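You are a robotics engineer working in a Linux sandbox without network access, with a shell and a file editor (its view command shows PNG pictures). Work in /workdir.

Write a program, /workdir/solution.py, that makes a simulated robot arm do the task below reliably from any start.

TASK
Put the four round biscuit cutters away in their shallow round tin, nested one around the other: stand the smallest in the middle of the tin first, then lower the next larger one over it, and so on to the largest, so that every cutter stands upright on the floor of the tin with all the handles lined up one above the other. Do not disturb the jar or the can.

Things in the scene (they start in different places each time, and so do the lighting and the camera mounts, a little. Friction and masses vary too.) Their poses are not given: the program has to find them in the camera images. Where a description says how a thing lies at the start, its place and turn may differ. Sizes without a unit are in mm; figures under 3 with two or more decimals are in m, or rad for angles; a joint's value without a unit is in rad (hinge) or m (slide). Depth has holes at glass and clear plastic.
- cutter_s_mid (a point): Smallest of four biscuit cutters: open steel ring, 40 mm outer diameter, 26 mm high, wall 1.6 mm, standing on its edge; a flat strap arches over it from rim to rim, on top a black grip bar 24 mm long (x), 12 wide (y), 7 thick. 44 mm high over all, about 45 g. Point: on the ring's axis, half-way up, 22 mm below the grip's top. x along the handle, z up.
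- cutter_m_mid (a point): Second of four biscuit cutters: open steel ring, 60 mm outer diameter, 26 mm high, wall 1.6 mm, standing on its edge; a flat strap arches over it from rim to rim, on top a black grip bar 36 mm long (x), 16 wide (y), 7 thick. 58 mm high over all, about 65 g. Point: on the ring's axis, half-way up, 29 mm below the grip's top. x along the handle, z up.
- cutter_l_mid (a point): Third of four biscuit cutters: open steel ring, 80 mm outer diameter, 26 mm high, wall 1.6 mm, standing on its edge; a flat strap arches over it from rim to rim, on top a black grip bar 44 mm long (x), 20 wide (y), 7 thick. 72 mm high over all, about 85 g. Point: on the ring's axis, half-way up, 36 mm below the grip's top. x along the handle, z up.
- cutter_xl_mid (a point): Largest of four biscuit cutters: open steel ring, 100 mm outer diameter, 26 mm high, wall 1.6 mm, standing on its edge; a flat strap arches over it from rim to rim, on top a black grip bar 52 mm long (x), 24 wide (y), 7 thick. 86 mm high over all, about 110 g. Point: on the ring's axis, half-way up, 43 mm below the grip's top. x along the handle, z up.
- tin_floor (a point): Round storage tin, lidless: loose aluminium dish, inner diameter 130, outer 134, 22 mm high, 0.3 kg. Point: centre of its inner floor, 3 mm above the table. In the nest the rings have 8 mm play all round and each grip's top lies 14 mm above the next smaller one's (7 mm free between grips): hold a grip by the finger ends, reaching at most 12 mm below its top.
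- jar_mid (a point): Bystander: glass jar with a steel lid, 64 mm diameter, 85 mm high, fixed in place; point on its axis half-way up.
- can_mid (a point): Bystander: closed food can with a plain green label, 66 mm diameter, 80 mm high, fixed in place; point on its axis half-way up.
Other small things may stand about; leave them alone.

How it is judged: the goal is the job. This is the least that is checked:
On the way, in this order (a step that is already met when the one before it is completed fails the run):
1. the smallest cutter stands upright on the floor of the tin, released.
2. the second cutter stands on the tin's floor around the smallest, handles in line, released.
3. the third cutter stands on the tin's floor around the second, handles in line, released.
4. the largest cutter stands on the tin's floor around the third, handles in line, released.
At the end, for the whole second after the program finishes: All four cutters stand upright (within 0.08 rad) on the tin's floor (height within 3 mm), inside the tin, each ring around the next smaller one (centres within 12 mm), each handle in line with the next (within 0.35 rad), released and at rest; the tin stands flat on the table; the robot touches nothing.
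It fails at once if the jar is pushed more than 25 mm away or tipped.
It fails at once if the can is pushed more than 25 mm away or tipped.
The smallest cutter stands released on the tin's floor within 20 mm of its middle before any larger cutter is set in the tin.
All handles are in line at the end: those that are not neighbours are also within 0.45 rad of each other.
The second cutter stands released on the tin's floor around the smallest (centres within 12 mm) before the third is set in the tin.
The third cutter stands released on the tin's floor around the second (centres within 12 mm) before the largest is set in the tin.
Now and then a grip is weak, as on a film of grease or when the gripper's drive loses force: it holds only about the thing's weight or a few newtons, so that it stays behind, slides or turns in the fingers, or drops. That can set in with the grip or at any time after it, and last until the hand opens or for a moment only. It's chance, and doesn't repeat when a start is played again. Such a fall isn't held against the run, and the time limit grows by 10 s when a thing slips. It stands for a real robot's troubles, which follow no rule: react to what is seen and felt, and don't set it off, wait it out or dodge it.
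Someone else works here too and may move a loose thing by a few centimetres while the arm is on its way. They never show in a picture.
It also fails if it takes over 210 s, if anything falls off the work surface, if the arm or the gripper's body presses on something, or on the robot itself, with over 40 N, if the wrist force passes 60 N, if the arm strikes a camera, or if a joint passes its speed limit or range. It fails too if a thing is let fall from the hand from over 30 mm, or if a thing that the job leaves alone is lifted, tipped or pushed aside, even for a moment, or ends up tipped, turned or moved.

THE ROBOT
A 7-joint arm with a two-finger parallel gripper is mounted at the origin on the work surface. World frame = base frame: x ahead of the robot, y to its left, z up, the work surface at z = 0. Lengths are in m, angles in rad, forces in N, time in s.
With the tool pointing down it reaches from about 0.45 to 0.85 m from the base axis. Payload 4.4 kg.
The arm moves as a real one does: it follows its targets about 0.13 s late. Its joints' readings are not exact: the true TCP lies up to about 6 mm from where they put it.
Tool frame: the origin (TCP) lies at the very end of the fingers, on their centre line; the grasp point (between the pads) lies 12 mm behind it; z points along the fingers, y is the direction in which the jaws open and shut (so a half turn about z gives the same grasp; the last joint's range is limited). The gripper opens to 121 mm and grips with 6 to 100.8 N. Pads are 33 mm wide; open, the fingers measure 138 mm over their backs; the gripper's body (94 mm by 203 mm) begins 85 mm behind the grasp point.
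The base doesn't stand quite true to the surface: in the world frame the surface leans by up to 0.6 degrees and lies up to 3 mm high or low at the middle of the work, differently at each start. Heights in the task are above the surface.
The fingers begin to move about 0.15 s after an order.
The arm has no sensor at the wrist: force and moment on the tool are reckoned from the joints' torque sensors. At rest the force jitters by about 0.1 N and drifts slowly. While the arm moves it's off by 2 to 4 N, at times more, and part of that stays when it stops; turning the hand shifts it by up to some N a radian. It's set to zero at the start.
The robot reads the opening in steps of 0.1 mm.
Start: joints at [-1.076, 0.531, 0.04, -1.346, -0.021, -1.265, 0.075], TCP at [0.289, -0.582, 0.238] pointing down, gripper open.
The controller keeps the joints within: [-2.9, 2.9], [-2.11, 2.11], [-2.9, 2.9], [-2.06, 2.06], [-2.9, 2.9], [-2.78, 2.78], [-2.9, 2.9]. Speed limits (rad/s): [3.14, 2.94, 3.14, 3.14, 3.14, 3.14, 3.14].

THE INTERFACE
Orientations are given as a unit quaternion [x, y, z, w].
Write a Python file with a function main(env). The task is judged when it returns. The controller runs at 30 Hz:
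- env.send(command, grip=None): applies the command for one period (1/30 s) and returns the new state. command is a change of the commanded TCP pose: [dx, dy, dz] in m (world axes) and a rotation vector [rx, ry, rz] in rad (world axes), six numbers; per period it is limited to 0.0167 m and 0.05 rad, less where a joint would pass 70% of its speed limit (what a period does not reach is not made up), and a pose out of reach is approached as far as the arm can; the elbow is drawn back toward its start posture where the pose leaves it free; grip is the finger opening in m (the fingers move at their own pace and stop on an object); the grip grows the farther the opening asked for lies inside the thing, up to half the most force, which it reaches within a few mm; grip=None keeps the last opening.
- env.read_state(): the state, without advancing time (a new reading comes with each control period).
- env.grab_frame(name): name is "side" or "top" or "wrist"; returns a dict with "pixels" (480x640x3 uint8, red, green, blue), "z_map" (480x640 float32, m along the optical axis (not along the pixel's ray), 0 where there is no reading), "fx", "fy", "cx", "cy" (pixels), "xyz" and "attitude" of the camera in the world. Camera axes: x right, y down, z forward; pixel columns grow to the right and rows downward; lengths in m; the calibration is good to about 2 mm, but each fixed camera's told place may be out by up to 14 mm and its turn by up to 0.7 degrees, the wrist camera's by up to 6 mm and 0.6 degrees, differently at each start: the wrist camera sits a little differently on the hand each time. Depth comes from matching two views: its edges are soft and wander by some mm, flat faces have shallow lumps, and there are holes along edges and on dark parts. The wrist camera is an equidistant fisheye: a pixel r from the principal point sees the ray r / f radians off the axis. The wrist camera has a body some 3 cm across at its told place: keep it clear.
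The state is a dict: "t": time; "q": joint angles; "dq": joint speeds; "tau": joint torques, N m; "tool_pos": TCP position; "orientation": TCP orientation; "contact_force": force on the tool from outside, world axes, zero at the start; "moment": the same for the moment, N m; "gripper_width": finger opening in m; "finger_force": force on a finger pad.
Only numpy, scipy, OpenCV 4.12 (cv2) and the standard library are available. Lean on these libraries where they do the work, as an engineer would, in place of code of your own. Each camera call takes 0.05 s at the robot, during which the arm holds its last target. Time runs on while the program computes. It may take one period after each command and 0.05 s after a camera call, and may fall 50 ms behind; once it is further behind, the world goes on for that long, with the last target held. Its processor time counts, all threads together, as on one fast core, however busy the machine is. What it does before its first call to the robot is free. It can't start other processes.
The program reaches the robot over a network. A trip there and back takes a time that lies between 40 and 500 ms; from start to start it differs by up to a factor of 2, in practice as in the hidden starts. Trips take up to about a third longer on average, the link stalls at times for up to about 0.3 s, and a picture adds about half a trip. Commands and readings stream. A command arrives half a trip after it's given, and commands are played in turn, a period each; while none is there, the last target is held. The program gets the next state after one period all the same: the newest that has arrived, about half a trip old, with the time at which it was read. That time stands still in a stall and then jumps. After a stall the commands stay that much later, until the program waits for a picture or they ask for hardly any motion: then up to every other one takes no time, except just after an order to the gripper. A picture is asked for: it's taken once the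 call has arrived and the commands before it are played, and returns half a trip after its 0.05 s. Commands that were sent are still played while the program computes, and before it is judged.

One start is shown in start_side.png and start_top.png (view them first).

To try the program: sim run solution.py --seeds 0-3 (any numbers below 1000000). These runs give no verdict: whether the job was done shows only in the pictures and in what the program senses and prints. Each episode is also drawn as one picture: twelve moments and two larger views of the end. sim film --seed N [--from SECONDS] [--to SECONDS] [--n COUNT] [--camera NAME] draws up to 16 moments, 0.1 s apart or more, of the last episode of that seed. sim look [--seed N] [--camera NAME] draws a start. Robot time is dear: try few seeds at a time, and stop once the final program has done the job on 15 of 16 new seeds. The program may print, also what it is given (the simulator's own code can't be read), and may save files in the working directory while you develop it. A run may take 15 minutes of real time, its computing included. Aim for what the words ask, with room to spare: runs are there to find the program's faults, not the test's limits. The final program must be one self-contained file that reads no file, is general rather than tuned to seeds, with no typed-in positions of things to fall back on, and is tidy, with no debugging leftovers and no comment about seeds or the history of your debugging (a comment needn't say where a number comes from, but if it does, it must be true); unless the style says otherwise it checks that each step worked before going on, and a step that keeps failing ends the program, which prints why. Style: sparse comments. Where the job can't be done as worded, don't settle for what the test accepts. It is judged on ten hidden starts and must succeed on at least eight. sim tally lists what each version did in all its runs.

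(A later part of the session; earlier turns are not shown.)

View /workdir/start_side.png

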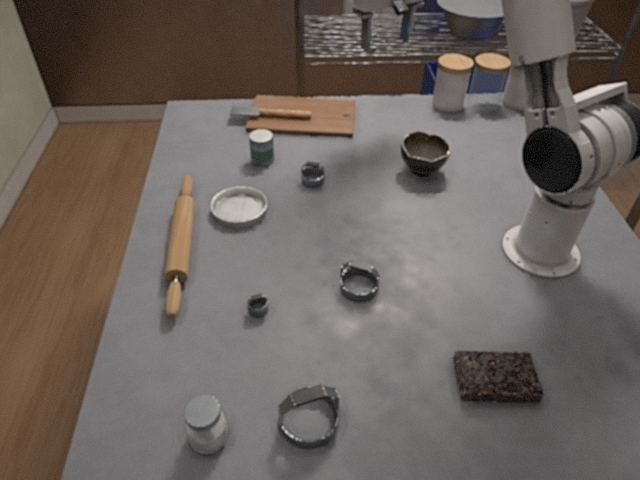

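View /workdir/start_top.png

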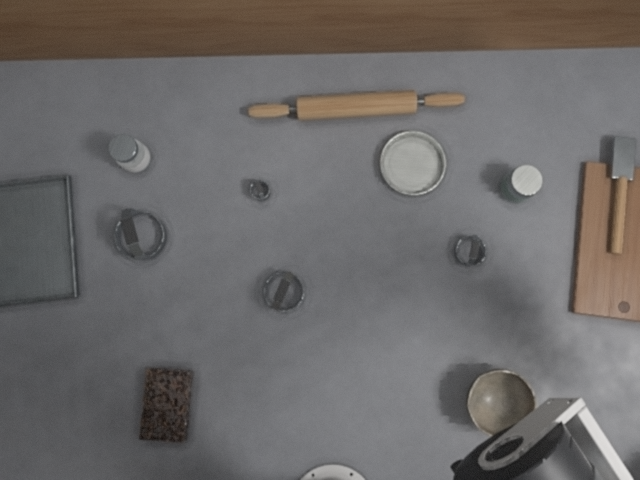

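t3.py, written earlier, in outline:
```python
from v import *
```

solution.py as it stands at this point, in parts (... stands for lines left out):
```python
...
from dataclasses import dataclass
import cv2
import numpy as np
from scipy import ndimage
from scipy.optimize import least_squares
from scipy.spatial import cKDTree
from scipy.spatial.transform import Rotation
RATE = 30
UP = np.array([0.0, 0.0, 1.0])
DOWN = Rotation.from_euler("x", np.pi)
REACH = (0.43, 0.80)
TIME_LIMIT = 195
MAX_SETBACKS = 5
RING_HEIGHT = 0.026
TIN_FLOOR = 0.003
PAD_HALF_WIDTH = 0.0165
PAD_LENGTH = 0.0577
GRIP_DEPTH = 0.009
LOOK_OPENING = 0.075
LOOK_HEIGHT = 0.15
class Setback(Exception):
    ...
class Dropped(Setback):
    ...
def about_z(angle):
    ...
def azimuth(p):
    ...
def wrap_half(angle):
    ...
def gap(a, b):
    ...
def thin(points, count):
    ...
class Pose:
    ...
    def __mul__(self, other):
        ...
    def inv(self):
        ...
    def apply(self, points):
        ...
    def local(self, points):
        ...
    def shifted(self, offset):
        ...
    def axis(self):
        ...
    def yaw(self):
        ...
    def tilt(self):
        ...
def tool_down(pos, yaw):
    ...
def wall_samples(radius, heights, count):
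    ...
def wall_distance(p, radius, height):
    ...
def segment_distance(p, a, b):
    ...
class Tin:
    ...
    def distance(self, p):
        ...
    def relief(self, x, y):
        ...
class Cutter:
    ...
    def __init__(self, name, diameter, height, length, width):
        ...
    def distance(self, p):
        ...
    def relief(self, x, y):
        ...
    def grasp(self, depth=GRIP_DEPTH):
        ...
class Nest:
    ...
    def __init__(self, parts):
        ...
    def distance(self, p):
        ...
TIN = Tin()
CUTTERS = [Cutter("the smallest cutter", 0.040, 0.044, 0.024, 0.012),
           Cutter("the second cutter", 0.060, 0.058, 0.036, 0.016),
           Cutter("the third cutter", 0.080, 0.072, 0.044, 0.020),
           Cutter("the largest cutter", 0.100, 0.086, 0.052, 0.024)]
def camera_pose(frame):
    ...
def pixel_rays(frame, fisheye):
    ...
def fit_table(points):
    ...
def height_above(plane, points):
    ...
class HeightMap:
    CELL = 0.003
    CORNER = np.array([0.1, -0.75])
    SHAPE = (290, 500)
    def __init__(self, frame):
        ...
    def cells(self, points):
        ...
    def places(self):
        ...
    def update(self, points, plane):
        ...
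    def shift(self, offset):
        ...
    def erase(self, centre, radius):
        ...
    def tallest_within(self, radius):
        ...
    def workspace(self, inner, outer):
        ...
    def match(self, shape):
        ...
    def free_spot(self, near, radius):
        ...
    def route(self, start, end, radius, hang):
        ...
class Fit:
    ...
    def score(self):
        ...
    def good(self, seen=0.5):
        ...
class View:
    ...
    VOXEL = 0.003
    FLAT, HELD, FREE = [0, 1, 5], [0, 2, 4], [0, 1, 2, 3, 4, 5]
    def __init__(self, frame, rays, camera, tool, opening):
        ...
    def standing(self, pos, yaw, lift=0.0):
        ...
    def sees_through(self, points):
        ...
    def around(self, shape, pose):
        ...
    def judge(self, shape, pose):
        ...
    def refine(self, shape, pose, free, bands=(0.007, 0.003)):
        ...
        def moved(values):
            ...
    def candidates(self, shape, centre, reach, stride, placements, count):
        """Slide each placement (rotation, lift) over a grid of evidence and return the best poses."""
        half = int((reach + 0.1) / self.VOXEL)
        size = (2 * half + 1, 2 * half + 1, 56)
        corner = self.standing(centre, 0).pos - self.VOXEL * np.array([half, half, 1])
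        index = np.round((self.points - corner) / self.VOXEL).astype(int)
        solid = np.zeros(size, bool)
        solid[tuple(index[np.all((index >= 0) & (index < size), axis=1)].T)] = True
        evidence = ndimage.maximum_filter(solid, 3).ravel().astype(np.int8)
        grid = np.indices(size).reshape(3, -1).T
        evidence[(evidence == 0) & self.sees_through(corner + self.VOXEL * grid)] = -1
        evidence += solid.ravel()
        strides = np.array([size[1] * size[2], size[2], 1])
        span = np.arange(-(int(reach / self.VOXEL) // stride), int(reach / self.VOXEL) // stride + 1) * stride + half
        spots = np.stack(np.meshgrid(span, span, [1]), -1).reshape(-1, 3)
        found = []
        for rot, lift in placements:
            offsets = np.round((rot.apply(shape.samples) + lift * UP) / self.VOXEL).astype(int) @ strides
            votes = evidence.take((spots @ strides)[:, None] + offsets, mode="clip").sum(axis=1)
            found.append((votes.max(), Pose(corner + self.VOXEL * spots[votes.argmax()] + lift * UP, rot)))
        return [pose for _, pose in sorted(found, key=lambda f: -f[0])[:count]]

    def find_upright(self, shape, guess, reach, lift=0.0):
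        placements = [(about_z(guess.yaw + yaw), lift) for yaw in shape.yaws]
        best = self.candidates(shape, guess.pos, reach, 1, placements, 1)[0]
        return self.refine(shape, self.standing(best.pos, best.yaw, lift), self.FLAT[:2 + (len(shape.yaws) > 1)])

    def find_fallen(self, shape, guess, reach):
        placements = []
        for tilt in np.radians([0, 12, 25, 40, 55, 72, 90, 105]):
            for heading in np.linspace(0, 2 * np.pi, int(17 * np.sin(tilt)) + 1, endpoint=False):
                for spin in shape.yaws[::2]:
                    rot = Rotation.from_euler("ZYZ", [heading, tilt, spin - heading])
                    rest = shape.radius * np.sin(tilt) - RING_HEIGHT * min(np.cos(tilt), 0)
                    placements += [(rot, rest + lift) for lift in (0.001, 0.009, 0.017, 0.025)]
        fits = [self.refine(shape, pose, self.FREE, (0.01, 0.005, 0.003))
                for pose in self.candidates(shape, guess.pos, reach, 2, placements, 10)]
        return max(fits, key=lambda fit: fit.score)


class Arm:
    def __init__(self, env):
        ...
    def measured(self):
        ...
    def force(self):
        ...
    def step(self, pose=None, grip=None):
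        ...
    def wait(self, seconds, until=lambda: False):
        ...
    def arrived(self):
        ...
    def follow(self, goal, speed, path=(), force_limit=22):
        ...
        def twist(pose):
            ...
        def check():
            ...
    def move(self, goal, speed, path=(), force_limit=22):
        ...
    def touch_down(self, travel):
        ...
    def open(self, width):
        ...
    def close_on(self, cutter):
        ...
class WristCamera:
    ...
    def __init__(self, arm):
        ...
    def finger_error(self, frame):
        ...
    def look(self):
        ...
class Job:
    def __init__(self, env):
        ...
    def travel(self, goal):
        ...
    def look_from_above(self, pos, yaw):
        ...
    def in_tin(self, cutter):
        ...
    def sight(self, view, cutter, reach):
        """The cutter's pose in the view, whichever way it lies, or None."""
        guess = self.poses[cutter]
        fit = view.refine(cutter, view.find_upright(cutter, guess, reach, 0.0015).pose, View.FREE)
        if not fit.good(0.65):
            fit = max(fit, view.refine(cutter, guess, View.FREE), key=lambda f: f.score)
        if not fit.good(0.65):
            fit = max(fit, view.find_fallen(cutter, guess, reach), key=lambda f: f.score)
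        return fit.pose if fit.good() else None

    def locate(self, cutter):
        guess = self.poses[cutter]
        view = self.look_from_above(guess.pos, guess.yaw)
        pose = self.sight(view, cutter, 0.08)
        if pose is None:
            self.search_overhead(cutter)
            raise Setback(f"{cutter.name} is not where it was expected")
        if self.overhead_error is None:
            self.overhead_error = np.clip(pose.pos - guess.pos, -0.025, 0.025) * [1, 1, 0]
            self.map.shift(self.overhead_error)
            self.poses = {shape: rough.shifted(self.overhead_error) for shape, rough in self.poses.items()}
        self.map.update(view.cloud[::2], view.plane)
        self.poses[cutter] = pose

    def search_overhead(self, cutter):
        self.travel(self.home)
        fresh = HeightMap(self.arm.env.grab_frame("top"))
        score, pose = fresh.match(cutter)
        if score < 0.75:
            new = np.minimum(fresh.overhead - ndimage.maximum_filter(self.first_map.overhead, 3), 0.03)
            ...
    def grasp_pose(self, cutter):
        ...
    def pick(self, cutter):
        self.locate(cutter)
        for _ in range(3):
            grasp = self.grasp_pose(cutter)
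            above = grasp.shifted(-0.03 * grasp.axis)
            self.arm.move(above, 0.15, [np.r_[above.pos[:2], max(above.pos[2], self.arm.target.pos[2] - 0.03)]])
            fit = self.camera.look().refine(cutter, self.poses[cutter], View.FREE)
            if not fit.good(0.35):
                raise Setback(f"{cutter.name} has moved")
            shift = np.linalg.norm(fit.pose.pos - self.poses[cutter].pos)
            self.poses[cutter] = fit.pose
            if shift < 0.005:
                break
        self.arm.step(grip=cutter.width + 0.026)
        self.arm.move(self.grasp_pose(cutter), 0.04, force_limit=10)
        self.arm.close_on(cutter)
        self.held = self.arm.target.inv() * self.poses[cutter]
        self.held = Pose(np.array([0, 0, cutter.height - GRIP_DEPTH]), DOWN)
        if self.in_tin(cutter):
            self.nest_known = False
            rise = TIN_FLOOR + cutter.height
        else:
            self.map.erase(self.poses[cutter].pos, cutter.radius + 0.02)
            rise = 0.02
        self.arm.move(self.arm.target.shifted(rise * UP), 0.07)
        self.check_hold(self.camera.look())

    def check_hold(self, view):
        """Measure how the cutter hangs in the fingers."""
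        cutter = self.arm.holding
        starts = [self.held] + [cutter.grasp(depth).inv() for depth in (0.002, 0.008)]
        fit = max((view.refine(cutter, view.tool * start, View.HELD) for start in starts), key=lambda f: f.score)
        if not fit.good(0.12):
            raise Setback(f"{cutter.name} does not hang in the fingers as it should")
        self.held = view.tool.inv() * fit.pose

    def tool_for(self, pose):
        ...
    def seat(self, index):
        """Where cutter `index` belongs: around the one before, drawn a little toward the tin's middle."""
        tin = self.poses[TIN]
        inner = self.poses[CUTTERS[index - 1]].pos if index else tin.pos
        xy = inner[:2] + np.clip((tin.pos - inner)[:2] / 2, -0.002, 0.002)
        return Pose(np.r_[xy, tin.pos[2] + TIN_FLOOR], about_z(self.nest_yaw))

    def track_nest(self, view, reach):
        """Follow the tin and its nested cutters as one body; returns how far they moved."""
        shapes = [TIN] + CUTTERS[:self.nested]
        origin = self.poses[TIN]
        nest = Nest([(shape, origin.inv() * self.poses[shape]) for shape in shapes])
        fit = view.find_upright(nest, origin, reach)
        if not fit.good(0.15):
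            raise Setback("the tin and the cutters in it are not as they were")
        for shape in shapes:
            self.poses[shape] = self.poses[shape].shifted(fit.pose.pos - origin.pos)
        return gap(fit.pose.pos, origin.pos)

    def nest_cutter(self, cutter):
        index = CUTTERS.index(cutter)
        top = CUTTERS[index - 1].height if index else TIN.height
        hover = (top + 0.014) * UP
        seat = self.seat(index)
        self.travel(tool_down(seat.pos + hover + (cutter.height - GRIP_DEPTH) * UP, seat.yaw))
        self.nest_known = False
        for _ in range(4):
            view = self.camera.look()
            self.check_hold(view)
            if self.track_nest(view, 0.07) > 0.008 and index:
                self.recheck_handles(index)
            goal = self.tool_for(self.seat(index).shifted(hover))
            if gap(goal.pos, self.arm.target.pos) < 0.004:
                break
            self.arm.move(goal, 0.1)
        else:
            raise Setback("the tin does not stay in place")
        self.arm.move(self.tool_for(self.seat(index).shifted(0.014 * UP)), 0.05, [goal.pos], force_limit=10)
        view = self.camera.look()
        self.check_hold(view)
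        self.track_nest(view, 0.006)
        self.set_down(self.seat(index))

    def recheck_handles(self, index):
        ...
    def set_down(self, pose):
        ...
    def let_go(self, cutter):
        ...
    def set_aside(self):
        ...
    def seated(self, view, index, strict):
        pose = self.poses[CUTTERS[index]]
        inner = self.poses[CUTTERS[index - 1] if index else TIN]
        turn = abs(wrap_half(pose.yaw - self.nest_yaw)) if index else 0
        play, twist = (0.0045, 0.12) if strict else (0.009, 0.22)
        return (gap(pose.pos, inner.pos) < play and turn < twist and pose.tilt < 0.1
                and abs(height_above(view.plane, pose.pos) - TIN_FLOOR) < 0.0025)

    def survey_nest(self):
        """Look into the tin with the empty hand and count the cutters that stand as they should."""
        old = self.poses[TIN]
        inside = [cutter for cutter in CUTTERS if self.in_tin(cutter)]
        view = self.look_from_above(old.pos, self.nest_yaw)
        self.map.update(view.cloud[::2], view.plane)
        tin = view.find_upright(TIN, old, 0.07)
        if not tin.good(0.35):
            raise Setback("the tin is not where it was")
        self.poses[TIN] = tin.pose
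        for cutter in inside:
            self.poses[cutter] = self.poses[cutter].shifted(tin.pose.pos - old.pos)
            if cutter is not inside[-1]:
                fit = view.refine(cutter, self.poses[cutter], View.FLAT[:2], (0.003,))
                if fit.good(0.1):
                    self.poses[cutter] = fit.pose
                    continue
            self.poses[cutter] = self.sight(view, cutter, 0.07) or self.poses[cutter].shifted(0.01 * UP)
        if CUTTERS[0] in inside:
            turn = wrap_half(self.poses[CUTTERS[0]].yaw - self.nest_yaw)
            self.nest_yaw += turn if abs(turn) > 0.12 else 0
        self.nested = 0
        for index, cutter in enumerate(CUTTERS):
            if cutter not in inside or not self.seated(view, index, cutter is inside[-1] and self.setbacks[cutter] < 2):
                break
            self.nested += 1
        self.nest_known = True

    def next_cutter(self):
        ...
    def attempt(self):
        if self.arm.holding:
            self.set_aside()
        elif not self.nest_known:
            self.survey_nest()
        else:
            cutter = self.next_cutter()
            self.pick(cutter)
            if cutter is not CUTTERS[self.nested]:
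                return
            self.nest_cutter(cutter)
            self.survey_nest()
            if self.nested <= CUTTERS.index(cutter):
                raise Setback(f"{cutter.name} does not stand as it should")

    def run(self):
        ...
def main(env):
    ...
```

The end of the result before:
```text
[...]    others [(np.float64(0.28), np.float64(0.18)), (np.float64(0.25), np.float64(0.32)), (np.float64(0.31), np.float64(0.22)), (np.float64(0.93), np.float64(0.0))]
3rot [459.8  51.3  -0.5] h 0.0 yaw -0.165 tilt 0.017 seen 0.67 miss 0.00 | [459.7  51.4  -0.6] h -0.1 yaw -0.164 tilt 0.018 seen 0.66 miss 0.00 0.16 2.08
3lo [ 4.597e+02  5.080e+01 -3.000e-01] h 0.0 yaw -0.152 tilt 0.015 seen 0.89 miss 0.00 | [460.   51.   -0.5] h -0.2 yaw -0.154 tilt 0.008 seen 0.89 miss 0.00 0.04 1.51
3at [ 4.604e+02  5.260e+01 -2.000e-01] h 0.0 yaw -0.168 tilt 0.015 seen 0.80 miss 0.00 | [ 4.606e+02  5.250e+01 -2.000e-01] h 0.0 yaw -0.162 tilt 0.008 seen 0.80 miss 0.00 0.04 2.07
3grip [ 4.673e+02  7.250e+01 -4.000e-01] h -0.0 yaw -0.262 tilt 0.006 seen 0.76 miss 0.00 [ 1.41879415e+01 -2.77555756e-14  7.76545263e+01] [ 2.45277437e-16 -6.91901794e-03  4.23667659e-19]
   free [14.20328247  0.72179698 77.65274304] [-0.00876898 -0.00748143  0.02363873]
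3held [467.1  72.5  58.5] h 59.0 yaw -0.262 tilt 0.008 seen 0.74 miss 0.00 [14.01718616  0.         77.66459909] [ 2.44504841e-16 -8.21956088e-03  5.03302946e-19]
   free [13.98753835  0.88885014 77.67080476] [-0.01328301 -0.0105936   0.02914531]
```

```bash
cd /workdir; cat > t6.py <<'E'
import pickle,glob,time,numpy as np,cProfile,pstats
from solution import *
from t3 import plot
fr,log=pickle.load(open('d/exp1.pkl','rb'));D={t:(f,s) for t,f,s in fr}
class E:
    def __init__(s):s.t='fing0.121'
    def read_state(s):return D[s.t][1]
    def grab_frame(s,n):return D[s.t][0]
    def send(s,*a):return D[s.t][1]
e=E();a=Arm(e);cam=WristCamera(a)
rows=[]
for t in('0grip','0held'):
    e.t=t;v=cam.look();P=v.tool.local(v.points)*1e3;P=P[(abs(P[:,1])<30)&(abs(P[:,0])<40)&(P[:,2]<60)]
    S=CUTTERS[0].grasp().inv().apply(CUTTERS[0].samples)*1e3
    rows.append(np.vstack([plot(P[:,0],-P[:,2],abs(P[:,1]),(-40,40,-50,30),8),plot(P[:,0],P[:,1],P[:,2],(-40,40,-25,25),8)]))
cv2.imwrite('m.png',np.hstack(rows))
e.t='3lo';v=cam.look()
cProfile.run("v.find_upright(CUTTERS[3],Pose(v.tool.pos,about_z(0)),.08)",'p');pstats.Stats('p').sort_stats('tottime').print_stats(8)
E
python3 t6.py | head -30
```

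View /workdir/m.png

```text
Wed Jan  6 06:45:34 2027    p

         7564 function calls (7508 primitive calls) in 0.741 seconds

   Ordered by: internal time
   List reduced from 248 to 8 due to restriction <8>

   ncalls  tottime  percall  cumtime  percall filename:lineno(function)
        1    0.278    0.278    0.700    0.700 /workdir/solution.py:369(candidates)
       39    0.146    0.004    0.146    0.004 /workdir/solution.py:73(local)
        2    0.102    0.051    0.308    0.154 /workdir/solution.py:334(sees_through)
       23    0.059    0.003    0.059    0.003 {method 'round' of 'numpy.ndarray' objects}
      304    0.010    0.000    0.010    0.000 {method 'reduce' of 'numpy.ufunc' objects}
        3    0.008    0.003    0.008    0.003 {built-in method scipy.ndimage._nd_image.min_or_max_filter1d}
      111    0.007    0.000    0.013    0.000 /workdir/solution.py:109(segment_distance)
```

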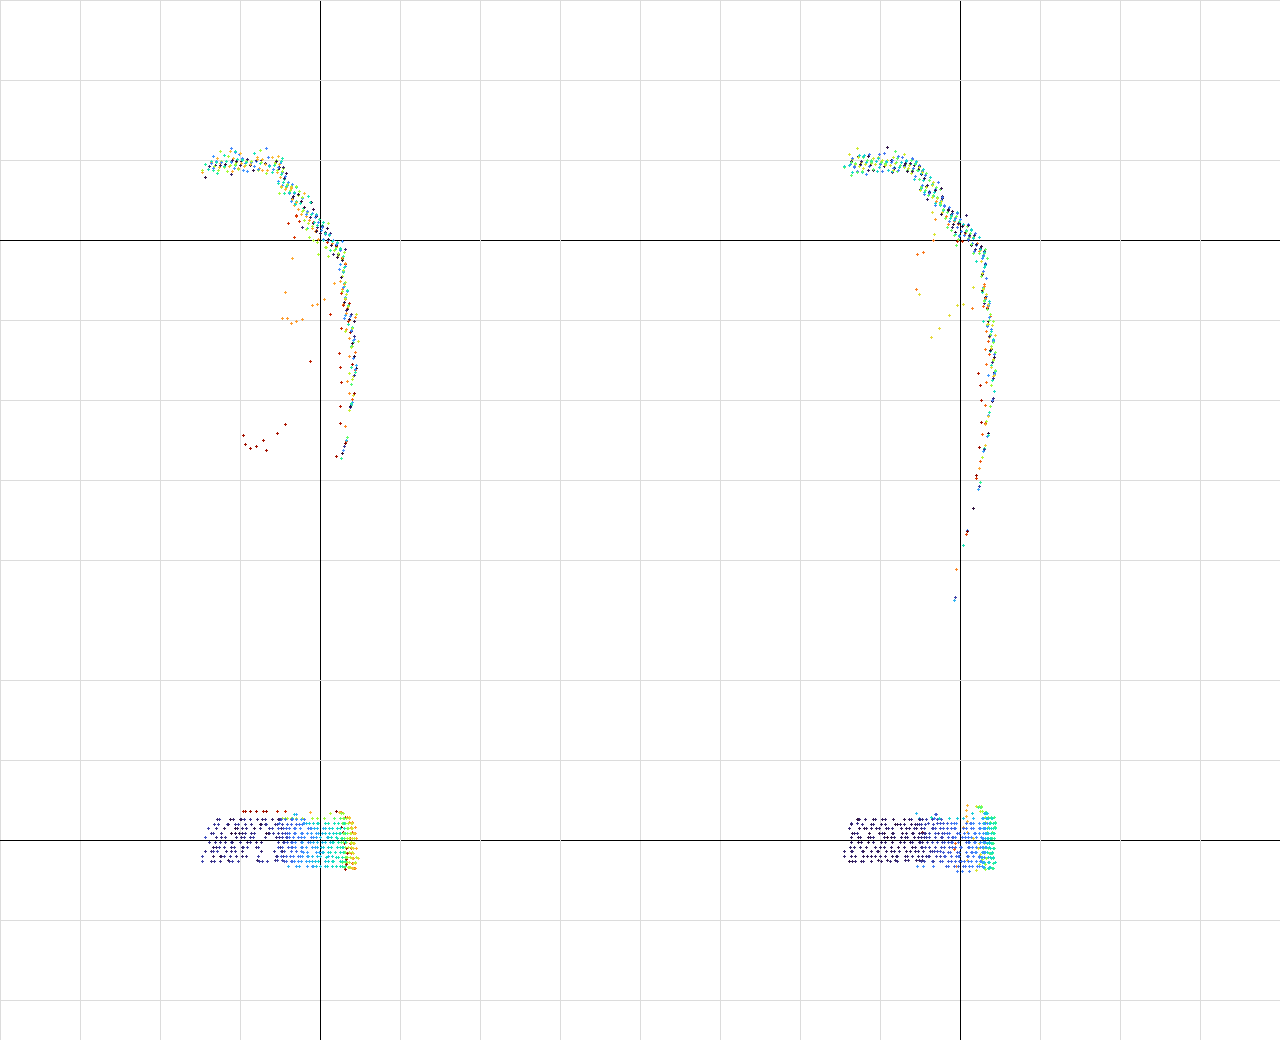

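```bash
cd /workdir; python3 - <<'E'
s=open('solution.py').read()
a=s.index("        half = int((reach + 0.1)");b=s.index("        return [pose for _, pose in sorted")
s=s[:a]+'''        offsets = np.round([(rot.apply(shape.samples) + lift * UP) / self.VOXEL for rot, lift in placements]).astype(int)
        steps = int(reach / self.VOXEL) // stride
        half = steps * stride + np.abs(offsets[..., :2]).max()
        size = (2 * half + 1, 2 * half + 1, offsets[..., 2].max() + 2)
        corner = self.standing(centre, 0).pos - self.VOXEL * np.array([half, half, 0])
        index = np.round((self.points - corner) / self.VOXEL).astype(int)
        solid = np.zeros(size, bool)
        solid[tuple(index[np.all((index >= 0) & (index < size), axis=1)].T)] = True
        empty = self.sees_through(corner + self.VOXEL * np.indices(size).reshape(3, -1).T).reshape(size)
        evidence = np.where(ndimage.maximum_filter(solid, 3), 1 + solid, -1 * empty).astype(np.int8)
        strides = np.array([size[1] * size[2], size[2], 1])
        span = half + stride * np.arange(-steps, steps + 1)
        spots = np.stack(np.meshgrid(span, span, [0]), -1).reshape(-1, 3)
        found = []
        for (rot, lift), offset in zip(placements, offsets @ strides):
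            votes = evidence.take((spots @ strides)[:, None] + offset, mode="clip").sum(axis=1)
            found.append((votes.max(), Pose(corner + self.VOXEL * spots[votes.argmax()] + lift * UP, rot)))
'''+s[b:]
s=s.replace('''        starts = [self.held] + [cutter.grasp(depth).inv() for depth in (0.002, 0.008)]
        fit = max((view.refine(cutter, view.tool * start, View.HELD) for start in starts), key=lambda f: f.score)
        if not''','''        slid = view.refine(cutter, view.tool * self.held, View.HELD[:2], (0.015, 0.006))
        fit = view.refine(cutter, slid.pose, View.HELD, (0.004, 0.002))
        if not''')
s=s.replace('''        self.held = self.arm.target.inv() * self.poses[cutter]
        self.held = Pose(np.array([0, 0, cutter.height - GRIP_DEPTH]), DOWN)
''','''        self.held = cutter.grasp().inv()
''')
open('solution.py','w').write(s)
E
cat > hook.py <<'E'


import pickle as _pk, time as _tm, sys as _sys
_L=[];_F=[];_E=[None]
def _t(): return _E[0].read_state()['t']
def _p(*a): print(f'[{_t():.1f}]',*a)
def _sp(p): return f"{np.round(p.pos*1e3,1).tolist()} yaw {wrap_half(p.yaw):.3f} tilt {p.tilt:.3f}"
class _Env:
    def __init__(s,e): s.e=e;s.weak=False
    def read_state(s): return s.e.read_state()
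    def send(s,c,g=None):
        st=s.e.send(c,g);_L.append((st,np.array(c),g));return st
    def grab_frame(s,n):
        f=s.e.grab_frame(n);_F.append((n,_sys._getframe(2).f_code.co_name,f,s.e.read_state()));return f
def _wrap(cls,name,after):
    o=getattr(cls,name)
    def w(self,*a,**k):
        r=o(self,*a,**k);after(self,r,*a);return r
    setattr(cls,name,w)
_last=[None]
_wrap(View,'judge',lambda s,r,*a:_last.__setitem__(0,r))
def _q(): return f"seen {_last[0].seen:.2f} miss {_last[0].missing:.2f}"
_wrap(Job,'locate',lambda s,r,c:_p('locate',c.name[4:-7],_sp(s.poses[c]),_q()))
_wrap(Job,'check_hold',lambda s,r,v:_p('  hold',np.round((s.held.pos-s.arm.holding.grasp().inv().pos)*1e3,1),'pitch %.3f'%(s.held.rot*DOWN.inv()).as_rotvec()[1],_q(),'ff %.0f'%s.arm.state['finger_force']))
_wrap(Job,'track_nest',lambda s,r,*a:_p('  nest moved %.1f'%(r*1e3),_q()))
_wrap(Job,'survey_nest',lambda s,r:_p('survey',s.nested,[(np.round((s.poses[c].pos-s.poses[TIN].pos)*1e3,1).tolist(),round(float(wrap_half(s.poses[c].yaw-s.nest_yaw)),2),round(float(s.poses[c].tilt),2)) for c in CUTTERS if s.in_tin(c)],_q()))
_o=Arm.touch_down
def _td(s,t):
    z=s.target.pos[2];n=len(_L);f=s.force()[2];r=_o(s,t);_p('  touch',r,'after %.1f'%((z-s.measured().pos[2])*1e3));return r
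Arm.touch_down=_td
_wrap(Job,'set_aside',lambda s,r:_p('set aside'))
_wrap(Job,'search_overhead',lambda s,r,c:_p('overhead',_sp(s.poses[c])))
_wrap(View,'find_fallen',lambda s,r,c,*a:_p('  fallen?',c.name,_sp(r.pose),r.seen,r.missing))
_main=main
def main(env):
    _E[0]=env
    try:_main(_Env(env))
    finally:
        n=f'd/run_{_tm.time_ns()%10**13//10**6}.pkl';print(n);_pk.dump((_F,_L),open(n,'wb'))
E
cat > dev.sh <<'E'
cat solution.py hook.py $2 > dev.py; sim run dev.py --seeds $1
E
sh dev.sh 0-1
```

```text
seed 0: ran (85.74 s, 2.22 s of it while the program computed)
  peaks (forces smoothed over 0.04 s; joint_speed as a share of its limit): {'wrist_N': 8.2, 'joint_speed': 0.24}
  printed:
    [5.1] locate smallest [701.6, -84.2, 0.9] yaw -0.840 tilt 0.024 seen 0.96 miss 0.00
    [9.8]   hold [-0.3 -0.   0.4] pitch -0.001 seen 0.65 miss 0.00 ff 50
    [16.0]   hold [-0.2 -0.   0.5] pitch -0.001 seen 0.65 miss 0.00 ff 50
    [16.0]   nest moved 5.1 seen 0.68 miss 0.00
    [17.2]   hold [ 0.1 -0.   0.4] pitch 0.012 seen 0.62 miss 0.00 ff 50
    [17.2]   nest moved 0.3 seen 0.68 miss 0.00
    [18.5]   hold [-0.1 -0.   0.4] pitch 0.004 seen 0.66 miss 0.00 ff 50
    [18.5]   nest moved 0.6 seen 0.64 miss 0.00
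    [20.9]   touch True after 2.7
    [23.7] survey 1 [([-1.1, 0.8, 2.7], -0.01, 0.02)] seen 0.97 miss 0.00
    [25.6] locate second [567.8, 373.8, 3.3] yaw 0.366 tilt 0.018 seen 0.97 miss 0.00
    [30.7]   hold [0.5 0.  0.1] pitch 0.024 seen 0.66 miss 0.00 ff 50
    [32.5]   hold [0.4 0.  0. ] pitch 0.017 seen 0.67 miss 0.00 ff 50
    [32.6]   nest moved 0.2 seen 0.45 miss 0.00
    [34.4]   hold [0.6 0.  0.1] pitch 0.024 seen 0.66 miss 0.00 ff 50
    [34.4]   nest moved 0.6 seen 0.42 miss 0.00
    [36.9]   touch True after 2.8
    [39.7] survey 2 [([-1.1, 0.9, 2.7], -0.01, 0.02), ([-2.0, 1.3, 2.4], -0.0, 0.01)] seen 0.93 miss 0.00
    [45.6] locate third [530.3, -186.4, 0.4] yaw -0.316 tilt 0.013 seen 0.95 miss 0.01
    [50.4]   hold [ 0.   0.  -0.1] pitch 0.009 seen 0.68 miss 0.00 ff 50
    [54.2]   hold [-0.4 -0.  -0.1] pitch 0.005 seen 0.65 miss 0.00 ff 50
    [54.2]   nest moved 0.5 seen 0.38 miss 0.00
    [56.2]   hold [-0.3 -0.  -0.1] pitch 0.003 seen 0.68 miss 0.00 ff 50
    [56.2]   nest moved 0.9 seen 0.37 miss 0.00
    [58.8]   touch True after 2.7
    [61.5] survey 3 [([-0.9, 1.1, 2.7], -0.01, 0.02), ([-1.5, 1.3, 2.4], -0.0, 0.01), ([-0.6, 1.9, 2.3], 0.01, 0.01)] seen 0.97 miss 0.00
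    [66.7] locate largest [596.5, -59.0, 0.9] yaw -0.376 tilt 0.011 seen 0.93 miss 0.00
    [71.2]   hold [-0.1 -0.  -0.4] pitch 0.005 seen 0.65 miss 0.00 ff 50
    [76.6]   hold [-0.3 -0.  -0.4] pitch 0.001 seen 0.65 miss 0.00 ff 50
    [76.7]   nest moved 0.3 seen 0.29 miss 0.00
    [79.0]   hold [-0.5 -0.  -0.4] pitch -0.003 seen 0.67 miss 0.00 ff 50
    [79.1]   nest moved 0.4 seen 0.32 miss 0.00
    [81.5]   touch True after 2.6
    [84.2] survey 4 [([0.1, 1.3, 2.7], -0.01, 0.02), ([-1.4, 1.6, 2.4], -0.0, 0.01), ([0.1, 2.1, 2.3], 0.01, 0.01), ([-0.2, 2.6, 2.2], -0.0, 0.01)] seen 0.90 miss 0.00
    Done: all four cutters are nested in the tin.
    d/run_8113722.pkl
seed 1: ran (86.89 s, 2.16 s of it while the program computed)
  peaks (forces smoothed over 0.04 s; joint_speed as a share of its limit): {'wrist_N': 9.11, 'joint_speed': 0.38}
  printed:
    [5.5] locate smallest [409.4, -158.6, -0.3] yaw 0.847 tilt 0.011 seen 0.96 miss 0.00
    [10.7]   hold [ 0.6 -0.   0.3] pitch 0.006 seen 0.64 miss 0.00 ff 50
    [16.5]   hold [ 0.4 -0.   0.4] pitch -0.003 seen 0.65 miss 0.00 ff 50
    [16.5]   nest moved 4.1 seen 0.69 miss 0.00
    [19.2]   hold [ 0.3 -0.   0.4] pitch -0.000 seen 0.64 miss 0.00 ff 50
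    [19.3]   nest moved 0.3 seen 0.69 miss 0.00
    [20.7]   hold [ 0.3 -0.   0.4] pitch -0.004 seen 0.65 miss 0.00 ff 50
    [20.7]   nest moved 0.4 seen 0.62 miss 0.00
    [23.1]   touch True after 1.9
    [26.0] survey 1 [([0.1, -0.3, 3.0], 0.0, 0.03)] seen 0.96 miss 0.00
    [31.6] locate second [374.0, 317.5, -0.4] yaw 0.312 tilt 0.010 seen 0.96 miss 0.00
    [36.7]   hold [ 0.5  0.  -0.1] pitch 0.017 seen 0.60 miss 0.00 ff 50
    [41.8]   hold [ 0.2  0.  -0.1] pitch 0.009 seen 0.59 miss 0.00 ff 50
    [41.8]   nest moved 0.5 seen 0.43 miss 0.00
    [43.7]   hold [ 0.4  0.  -0. ] pitch 0.015 seen 0.61 miss 0.00 ff 50
    [43.7]   nest moved 0.2 seen 0.41 miss 0.00
    [46.2]   touch True after 2.2
    [49.2] survey 2 [([0.8, -0.4, 3.0], 0.0, 0.03), ([0.5, -0.9, 2.9], -0.0, 0.01)] seen 0.95 miss 0.00
    [51.9] locate third [534.0, 210.3, -1.9] yaw 0.038 tilt 0.009 seen 0.93 miss 0.00
    [56.9]   hold [ 0.2 -0.  -0.2] pitch 0.002 seen 0.66 miss 0.00 ff 50
    [59.9]   hold [-0.4 -0.   3.7] pitch -0.006 seen 0.64 miss 0.00 ff 50
    [60.0]   nest moved 0.2 seen 0.38 miss 0.00
    [62.2]   hold [-0.1 -0.   3.7] pitch -0.000 seen 0.65 miss 0.00 ff 50
    [62.2]   nest moved 0.6 seen 0.37 miss 0.00
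    [64.5]   touch True after 2.0
    [67.4] survey 3 [([0.7, -0.6, 3.0], 0.0, 0.03), ([0.8, -0.9, 2.9], -0.0, 0.01), ([1.1, -1.0, 2.8], 0.01, 0.01)] seen 0.95 miss 0.00
    [69.7] locate largest [459.2, 50.8, -1.0] yaw -0.158 tilt 0.014 seen 0.94 miss 0.00
    [74.5]   hold [-0.8  0.  -0. ] pitch -0.005 seen 0.60 miss 0.00 ff 50
    [77.4]   hold [-1.  0.  0.] pitch -0.009 seen 0.60 miss 0.00 ff 50
    [77.4]   nest moved 0.3 seen 0.30 miss 0.00
    [79.9]   hold [-1.  0. -0.] pitch -0.009 seen 0.56 miss 0.00 ff 50
    [80.0]   nest moved 0.5 seen 0.32 miss 0.00
    [82.3]   touch True after 2.0
    [85.4] survey 4 [([1.6, -0.9, 3.0], 0.0, 0.03), ([0.7, -1.1, 2.9], -0.0, 0.01), ([1.9, -1.2, 2.8], 0.01, 0.01), ([1.5, -0.7, 2.7], 0.0, 0.01)] seen 0.96 miss 0.00
    Done: all four cutters are nested in the tin.
    d/run_8123740.pkl
seed 0 drawn, picture: /workdir/pics/film_9_0.png
seed 1 drawn, picture: /workdir/pics/film_9_1.png
2 run
```

View /workdir/pics/film_9_1.png

```bash
cd /workdir; sh dev.sh 2-7 > o.txt; grep -v -e 'nest moved 0' -e 'hold \[ *-*0\.[0-9] *-*0\. *-*0\.[0-9]* *\] pitch -*0.0[012]' o.txt
```

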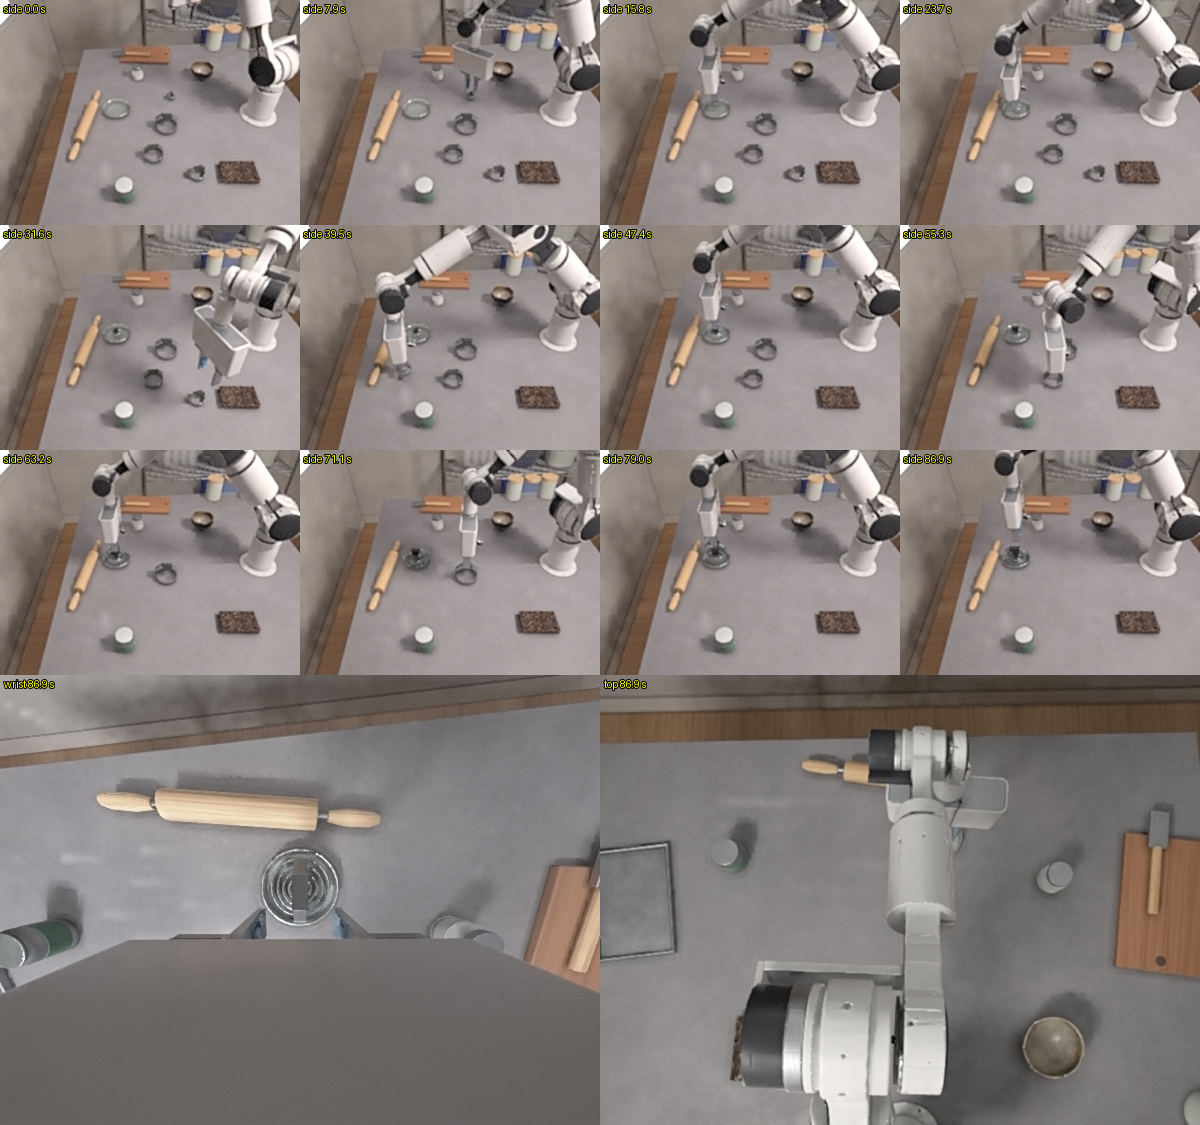

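```text
seed 2: ran (101.72 s, 2.85 s of it while the program computed)
  peaks (forces smoothed over 0.04 s; joint_speed as a share of its limit): {'wrist_N': 9.97, 'joint_speed': 0.48}; upsets: ['cutter_s was moved 19 mm at 4.4 s']
  printed:
    [8.9] locate smallest [519.4, 2.7, -1.8] yaw -0.386 tilt 0.028 seen 0.95 miss 0.00
    [20.9]   nest moved 24.3 seen 0.56 miss 0.00
    [26.3]   touch True after 2.2
    [29.4] survey 1 [([0.4, 0.2, 3.1], 0.0, 0.04)] seen 0.96 miss 0.00
    [31.5] locate second [512.6, -192.2, -3.8] yaw -0.575 tilt 0.012 seen 0.92 miss 0.00
    [43.4]   touch True after 2.1
    [46.5] survey 2 [([0.4, -0.2, 3.1], 0.0, 0.04), ([0.1, -0.8, 2.8], -0.01, 0.02)] seen 0.96 miss 0.00
    [53.4] locate third [392.3, 319.6, -0.1] yaw -0.380 tilt 0.010 seen 0.93 miss 0.00
    [68.1]   hold [-0.  -0.  -0.4] pitch 0.006 seen 0.66 miss 0.00 ff 50
    [70.5]   touch True after 1.8
    [73.5] survey 3 [([0.6, -0.2, 3.1], 0.0, 0.04), ([0.4, -0.9, 2.8], -0.01, 0.02), ([1.2, -1.4, 3.0], -0.01, 0.01)] seen 0.94 miss 0.00
    [80.0] locate largest [540.9, 234.7, -0.9] yaw 0.144 tilt 0.004 seen 0.92 miss 0.00
    [97.1]   touch True after 1.8
    [100.1] survey 4 [([0.8, -0.5, 3.1], 0.0, 0.04), ([0.5, -0.7, 2.8], -0.01, 0.02), ([1.8, -1.8, 3.0], -0.01, 0.01), ([1.0, -1.3, 2.9], -0.01, 0.01)] seen 0.93 miss 0.00
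    Done: all four cutters are nested in the tin.
    d/run_8332928.pkl
seed 3: ran (82.48 s, 1.62 s of it while the program computed)
  peaks (forces smoothed over 0.04 s; joint_speed as a share of its limit): {'wrist_N': 14.18, 'joint_speed': 0.5}; upsets: ['cutter_s was moved 25 mm at 4.0 s']
  printed:
    [5.6] locate smallest [357.9, 298.4, -3.9] yaw 0.232 tilt 0.017 seen 0.94 miss 0.00
    [13.1]   hold [0.4 0.  1. ] pitch 0.013 seen 0.57 miss 0.00 ff 50
    [13.1]   nest moved 22.9 seen 0.71 miss 0.00
    [14.3]   hold [0.3 0.  1. ] pitch 0.010 seen 0.58 miss 0.00 ff 50
    [15.7]   hold [0.5 0.  1. ] pitch 0.017 seen 0.59 miss 0.00 ff 50
    [18.3]   touch True after 2.4
    [21.1] survey 1 [([-0.3, -0.0, 2.9], 0.0, 0.05)] seen 0.95 miss 0.00
    [26.8] locate second [375.8, -364.2, -6.1] yaw -0.437 tilt 0.019 seen 0.95 miss 0.00
    [35.5]   hold [ 1.   0.  -0.2] pitch 0.027 seen 0.61 miss 0.00 ff 50
    [37.4]   hold [ 1.   0.  -0.1] pitch 0.029 seen 0.62 miss 0.00 ff 50
    [39.8]   touch True after 2.4
    [42.5] survey 2 [([-0.0, 0.1, 2.9], 0.0, 0.05), ([-0.5, 0.5, 2.6], -0.0, 0.02)] seen 0.95 miss 0.00
    [47.8] locate third [619.2, 234.3, -2.2] yaw 0.290 tilt 0.008 seen 0.93 miss 0.00
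    [52.6]   hold [ 0.8 -0.   2.5] pitch 0.018 seen 0.64 miss 0.00 ff 50
    [55.1]   hold [ 1.  -0.   2.5] pitch 0.018 seen 0.65 miss 0.00 ff 50
    [57.4]   hold [ 1.1 -0.   2.5] pitch 0.023 seen 0.66 miss 0.00 ff 50
    [59.8]   touch True after 2.3
    [62.5] survey 3 [([0.4, -0.0, 2.9], 0.0, 0.05), ([-0.2, 0.6, 2.6], -0.0, 0.02), ([-0.3, 0.3, 2.5], 0.01, 0.01)] seen 0.96 miss 0.00
    [66.0] locate largest [516.0, -215.4, -4.4] yaw 0.796 tilt 0.011 seen 0.92 miss 0.00
    [76.2]   hold [0.5 0.  5.1] pitch 0.010 seen 0.64 miss 0.00 ff 50
    [78.3]   touch True after 2.3
    [81.0] survey 4 [([0.7, -0.0, 2.9], 0.0, 0.05), ([0.1, 0.9, 2.7], -0.0, 0.02), ([0.1, 0.5, 2.5], 0.01, 0.01), ([0.8, 0.3, 2.6], -0.01, 0.01)] seen 0.93 miss 0.00
    Done: all four cutters are nested in the tin.
    d/run_8315437.pkl
seed 4: ran (83.17 s, 1.38 s of it while the program computed)
  peaks (forces smoothed over 0.04 s; joint_speed as a share of its limit): {'wrist_N': 9.59, 'joint_speed': 0.38}
  printed:
    [6.9] locate smallest [556.5, -62.1, 1.8] yaw -0.849 tilt 0.027 seen 0.95 miss 0.00
    [17.3]   nest moved 3.0 seen 0.65 miss 0.00
    [21.1]   touch True after 2.4
    [24.0] survey 1 [([-1.3, -0.7, 2.7], -0.01, 0.05)] seen 0.96 miss 0.00
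    [29.5] locate second [680.9, -225.5, 0.6] yaw -0.541 tilt 0.017 seen 0.96 miss 0.00
    [43.9]   touch True after 2.4
    [46.7] survey 2 [([-1.2, -0.8, 2.8], -0.01, 0.05), ([-2.0, -1.0, 2.6], -0.02, 0.01)] seen 0.95 miss 0.00
    [49.2] locate third [435.6, 363.1, 1.4] yaw -0.061 tilt 0.006 seen 0.96 miss 0.00
    [61.5]   touch True after 2.3
    [64.4] survey 3 [([-0.7, -0.7, 2.8], -0.01, 0.05), ([-1.7, -0.9, 2.6], -0.02, 0.01), ([-1.7, -1.6, 2.6], -0.01, 0.01)] seen 0.95 miss 0.00
    [66.7] locate largest [513.4, -179.3, 1.9] yaw -0.014 tilt 0.008 seen 0.95 miss 0.00
    [78.8]   touch True after 2.3
    [81.7] survey 4 [([0.0, -0.8, 2.8], -0.01, 0.05), ([-1.3, -1.0, 2.6], -0.02, 0.01), ([-0.9, -1.6, 2.6], -0.01, 0.01), ([-0.1, -0.9, 2.6], -0.0, 0.01)] seen 0.94 miss 0.00
    Done: all four cutters are nested in the tin.
    d/run_8312291.pkl
seed 5: stopped at 143.22 s: the program stopped with an error, or used up its computing time (143.22 s, 2.12 s of it while the program computed)
  peaks (forces smoothed over 0.04 s; joint_speed as a share of its limit): {'wrist_N': 11.62, 'joint_speed': 0.49}
  printed:
    Traceback (most recent call last):
      File "/workdir/dev.py", line 859, in main
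        n=f'd/run_{_tm.time_ns()%10**13//10**6}.pkl';print(n);_pk.dump((_F,_L),open(n,'wb'))
                                                              ~~~~~~~~^^^^^^^^^^^^^^^^^^^^^^
    OSError: [Errno 27] File too large
    [9.2] locate smallest [582.1, 215.0, -0.2] yaw -0.225 tilt 0.044 seen 0.96 miss 0.00
    14.9 s: the smallest cutter slipped out of the fingers
    [18.2] locate smallest [581.7, 215.7, -0.4] yaw -0.227 tilt 0.043 seen 0.95 miss 0.00
    [29.4]   nest moved 2.1 seen 0.65 miss 0.00
    [33.6]   touch True after 2.3
    [36.8] survey 1 [([0.1, 0.4, 2.9], 0.01, 0.05)] seen 0.94 miss 0.00
    [43.1] locate second [544.6, -112.9, -3.3] yaw -0.693 tilt 0.010 seen 0.96 miss 0.00
    [48.7]   hold [ 0.9  0.  -0.1] pitch 0.032 seen 0.56 miss 0.00 ff 50
    [57.7]   hold [1.1 0.  0.1] pitch 0.037 seen 0.59 miss 0.00 ff 50
    [60.2]   touch True after 2.1
    [63.4] survey 2 [([0.3, 0.7, 3.0], 0.01, 0.05), ([-0.4, -0.2, 2.8], -0.01, 0.03)] seen 0.96 miss 0.00
    [70.4] locate third [485.3, -315.2, -4.9] yaw -0.814 tilt 0.005 seen 0.97 miss 0.00
    [92.8]   touch False after 6.0
    92.8 s: the third cutter did not touch down
    [95.4]   hold [ 0.8  0.  -4.1] pitch 0.021 seen 0.58 miss 0.00 ff 17
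    [100.3]   touch True after 6.5
    [101.9] set aside
    [104.0] survey 2 [([0.2, 0.7, 3.0], 0.01, 0.05), ([-0.7, -0.2, 2.8], -0.0, 0.02)] seen 0.94 miss 0.00
    [106.0] locate third [272.6, 454.1, 1.7] yaw 0.777 tilt 0.008 seen 0.95 miss 0.00
    [111.4]   hold [ 1.3  0.  -0.1] pitch 0.029 seen 0.57 miss 0.00 ff 50
    [113.6]   hold [ 1.   0.  -0.1] pitch 0.017 seen 0.59 miss 0.00 ff 50
    [116.0]   hold [1.4 0.  0.1] pitch 0.029 seen 0.59 miss 0.00 ff 50
    [118.5]   touch True after 2.3
    [121.6] survey 3 [([0.5, 0.5, 3.0], 0.01, 0.05), ([-0.3, -0.1, 2.8], -0.0, 0.02), ([-0.6, -0.3, 2.8], -0.02, 0.01)] seen 0.94 miss 0.00
    [125.2] locate largest [681.2, -79.8, -3.4] yaw 0.735 tilt 0.008 seen 0.95 miss 0.00
    [130.5]   hold [ 1.2  0.  -0.3] pitch 0.009 seen 0.58 miss 0.00 ff 50
    [134.8]   hold [ 1.6  0.  -0.3] pitch 0.016 seen 0.57 miss 0.00 ff 50
    [137.5]   hold [ 1.2  0.  -0.4] pitch 0.011 seen 0.59 miss 0.00 ff 50
    [139.9]   touch True after 1.8
    [143.1] survey 4 [([1.4, 1.1, 3.0], 0.01, 0.05), ([-0.4, -0.1, 2.8], -0.0, 0.02), ([-0.5, 0.0, 2.8], -0.02, 0.01), ([0.1, 1.0, 2.9], 0.01, 0.01)] seen 0.93 miss 0.00
    Done: all four cutters are nested in the tin.
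    d/run_8424655.pkl
seed 6: ran (93.85 s, 1.59 s of it while the program computed)
  peaks (forces smoothed over 0.04 s; joint_speed as a share of its limit): {'wrist_N': 11.42, 'joint_speed': 0.31}
  printed:
    [7.5] locate smallest [602.7, 124.0, 0.1] yaw -0.215 tilt 0.021 seen 0.96 miss 0.00
    [16.5]   nest moved 10.9 seen 0.61 miss 0.00
    [21.5]   touch True after 1.9
    [24.6] survey 1 [([0.5, -0.2, 3.3], -0.01, 0.04)] seen 0.95 miss 0.00
    [27.0] locate second [496.9, 5.0, 0.9] yaw -0.286 tilt 0.012 seen 0.94 miss 0.00
    [40.9]   touch True after 2.0
    [43.8] survey 2 [([0.8, -0.4, 3.3], -0.01, 0.04), ([0.2, 0.2, 3.1], 0.01, 0.0)] seen 0.96 miss 0.00
    [49.1] locate third [596.8, -120.6, -0.4] yaw 0.564 tilt 0.011 seen 0.96 miss 0.00
    [63.8]   touch True after 1.6
    [66.7] survey 3 [([1.6, -0.9, 3.3], -0.01, 0.04), ([0.5, -0.1, 3.1], 0.01, 0.0), ([0.9, -0.1, 3.0], -0.01, 0.0)] seen 0.97 miss 0.00
    [72.9] locate largest [480.4, 238.7, 1.2] yaw 0.461 tilt 0.011 seen 0.93 miss 0.00
    [89.5]   touch True after 1.6
    [92.4] survey 4 [([1.8, -0.9, 3.3], -0.01, 0.04), ([0.8, -0.1, 3.1], 0.01, 0.0), ([1.4, -0.4, 3.0], -0.01, 0.0), ([1.3, -0.5, 3.0], 0.01, 0.01)] seen 0.93 miss 0.00
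    Done: all four cutters are nested in the tin.
    d/run_8493985.pkl
seed 7: ran (84.14 s, 1.37 s of it while the program computed)
  peaks (forces smoothed over 0.04 s; joint_speed as a share of its limit): {'wrist_N': 11.3, 'joint_speed': 0.28}
  printed:
    [7.0] locate smallest [425.6, -156.3, -1.7] yaw -0.208 tilt 0.013 seen 0.94 miss 0.00
    [14.5]   nest moved 5.5 seen 0.70 miss 0.00
    [19.5]   touch True after 2.1
    [22.4] survey 1 [([0.7, -0.4, 2.9], 0.01, 0.04)] seen 0.95 miss 0.00
    [26.1] locate second [400.6, 345.2, 1.9] yaw 0.987 tilt 0.010 seen 0.95 miss 0.00
    [31.2]   hold [ 1.4 -0.  -0.1] pitch 0.025 seen 0.62 miss 0.00 ff 50
    [37.2]   hold [ 1.4 -0.  -0.1] pitch 0.023 seen 0.61 miss 0.00 ff 50
    [39.1]   hold [ 1.3 -0.  -0. ] pitch 0.025 seen 0.62 miss 0.00 ff 50
    [41.5]   touch True after 2.2
    [44.6] survey 2 [([0.9, -0.4, 3.0], 0.01, 0.04), ([0.0, -0.6, 2.9], 0.02, 0.02)] seen 0.95 miss 0.00
    [48.9] locate third [627.5, -188.5, -1.5] yaw -0.430 tilt 0.003 seen 0.95 miss 0.00
    [63.1]   touch True after 2.0
    [66.0] survey 3 [([0.7, -0.4, 3.0], 0.01, 0.04), ([0.4, -0.5, 2.9], 0.02, 0.02), ([0.2, -0.3, 2.8], 0.02, 0.01)] seen 0.95 miss 0.00
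    [67.9] locate largest [650.8, 175.5, 1.5] yaw 0.010 tilt 0.001 seen 0.92 miss 0.00
    [79.8]   touch True after 2.0
    [82.7] survey 4 [([1.6, -0.3, 3.0], 0.01, 0.04), ([0.9, -0.3, 2.9], 0.02, 0.02), ([0.7, -0.1, 2.8], 0.02, 0.01), ([0.2, -0.6, 2.9], -0.0, 0.01)] seen 0.94 miss 0.00
    Done: all four cutters are nested in the tin.
    d/run_8490379.pkl
seed 2 drawn, picture: /workdir/pics/film_15_2.png
seed 3 drawn, picture: /workdir/pics/film_15_3.png
seed 4 drawn, picture: /workdir/pics/film_15_4.png
seed 5 drawn, picture: /workdir/pics/film_15_5.png
seed 6 drawn, picture: /workdir/pics/film_15_6.png
seed 7 drawn, picture: /workdir/pics/film_15_7.png
6 run
```

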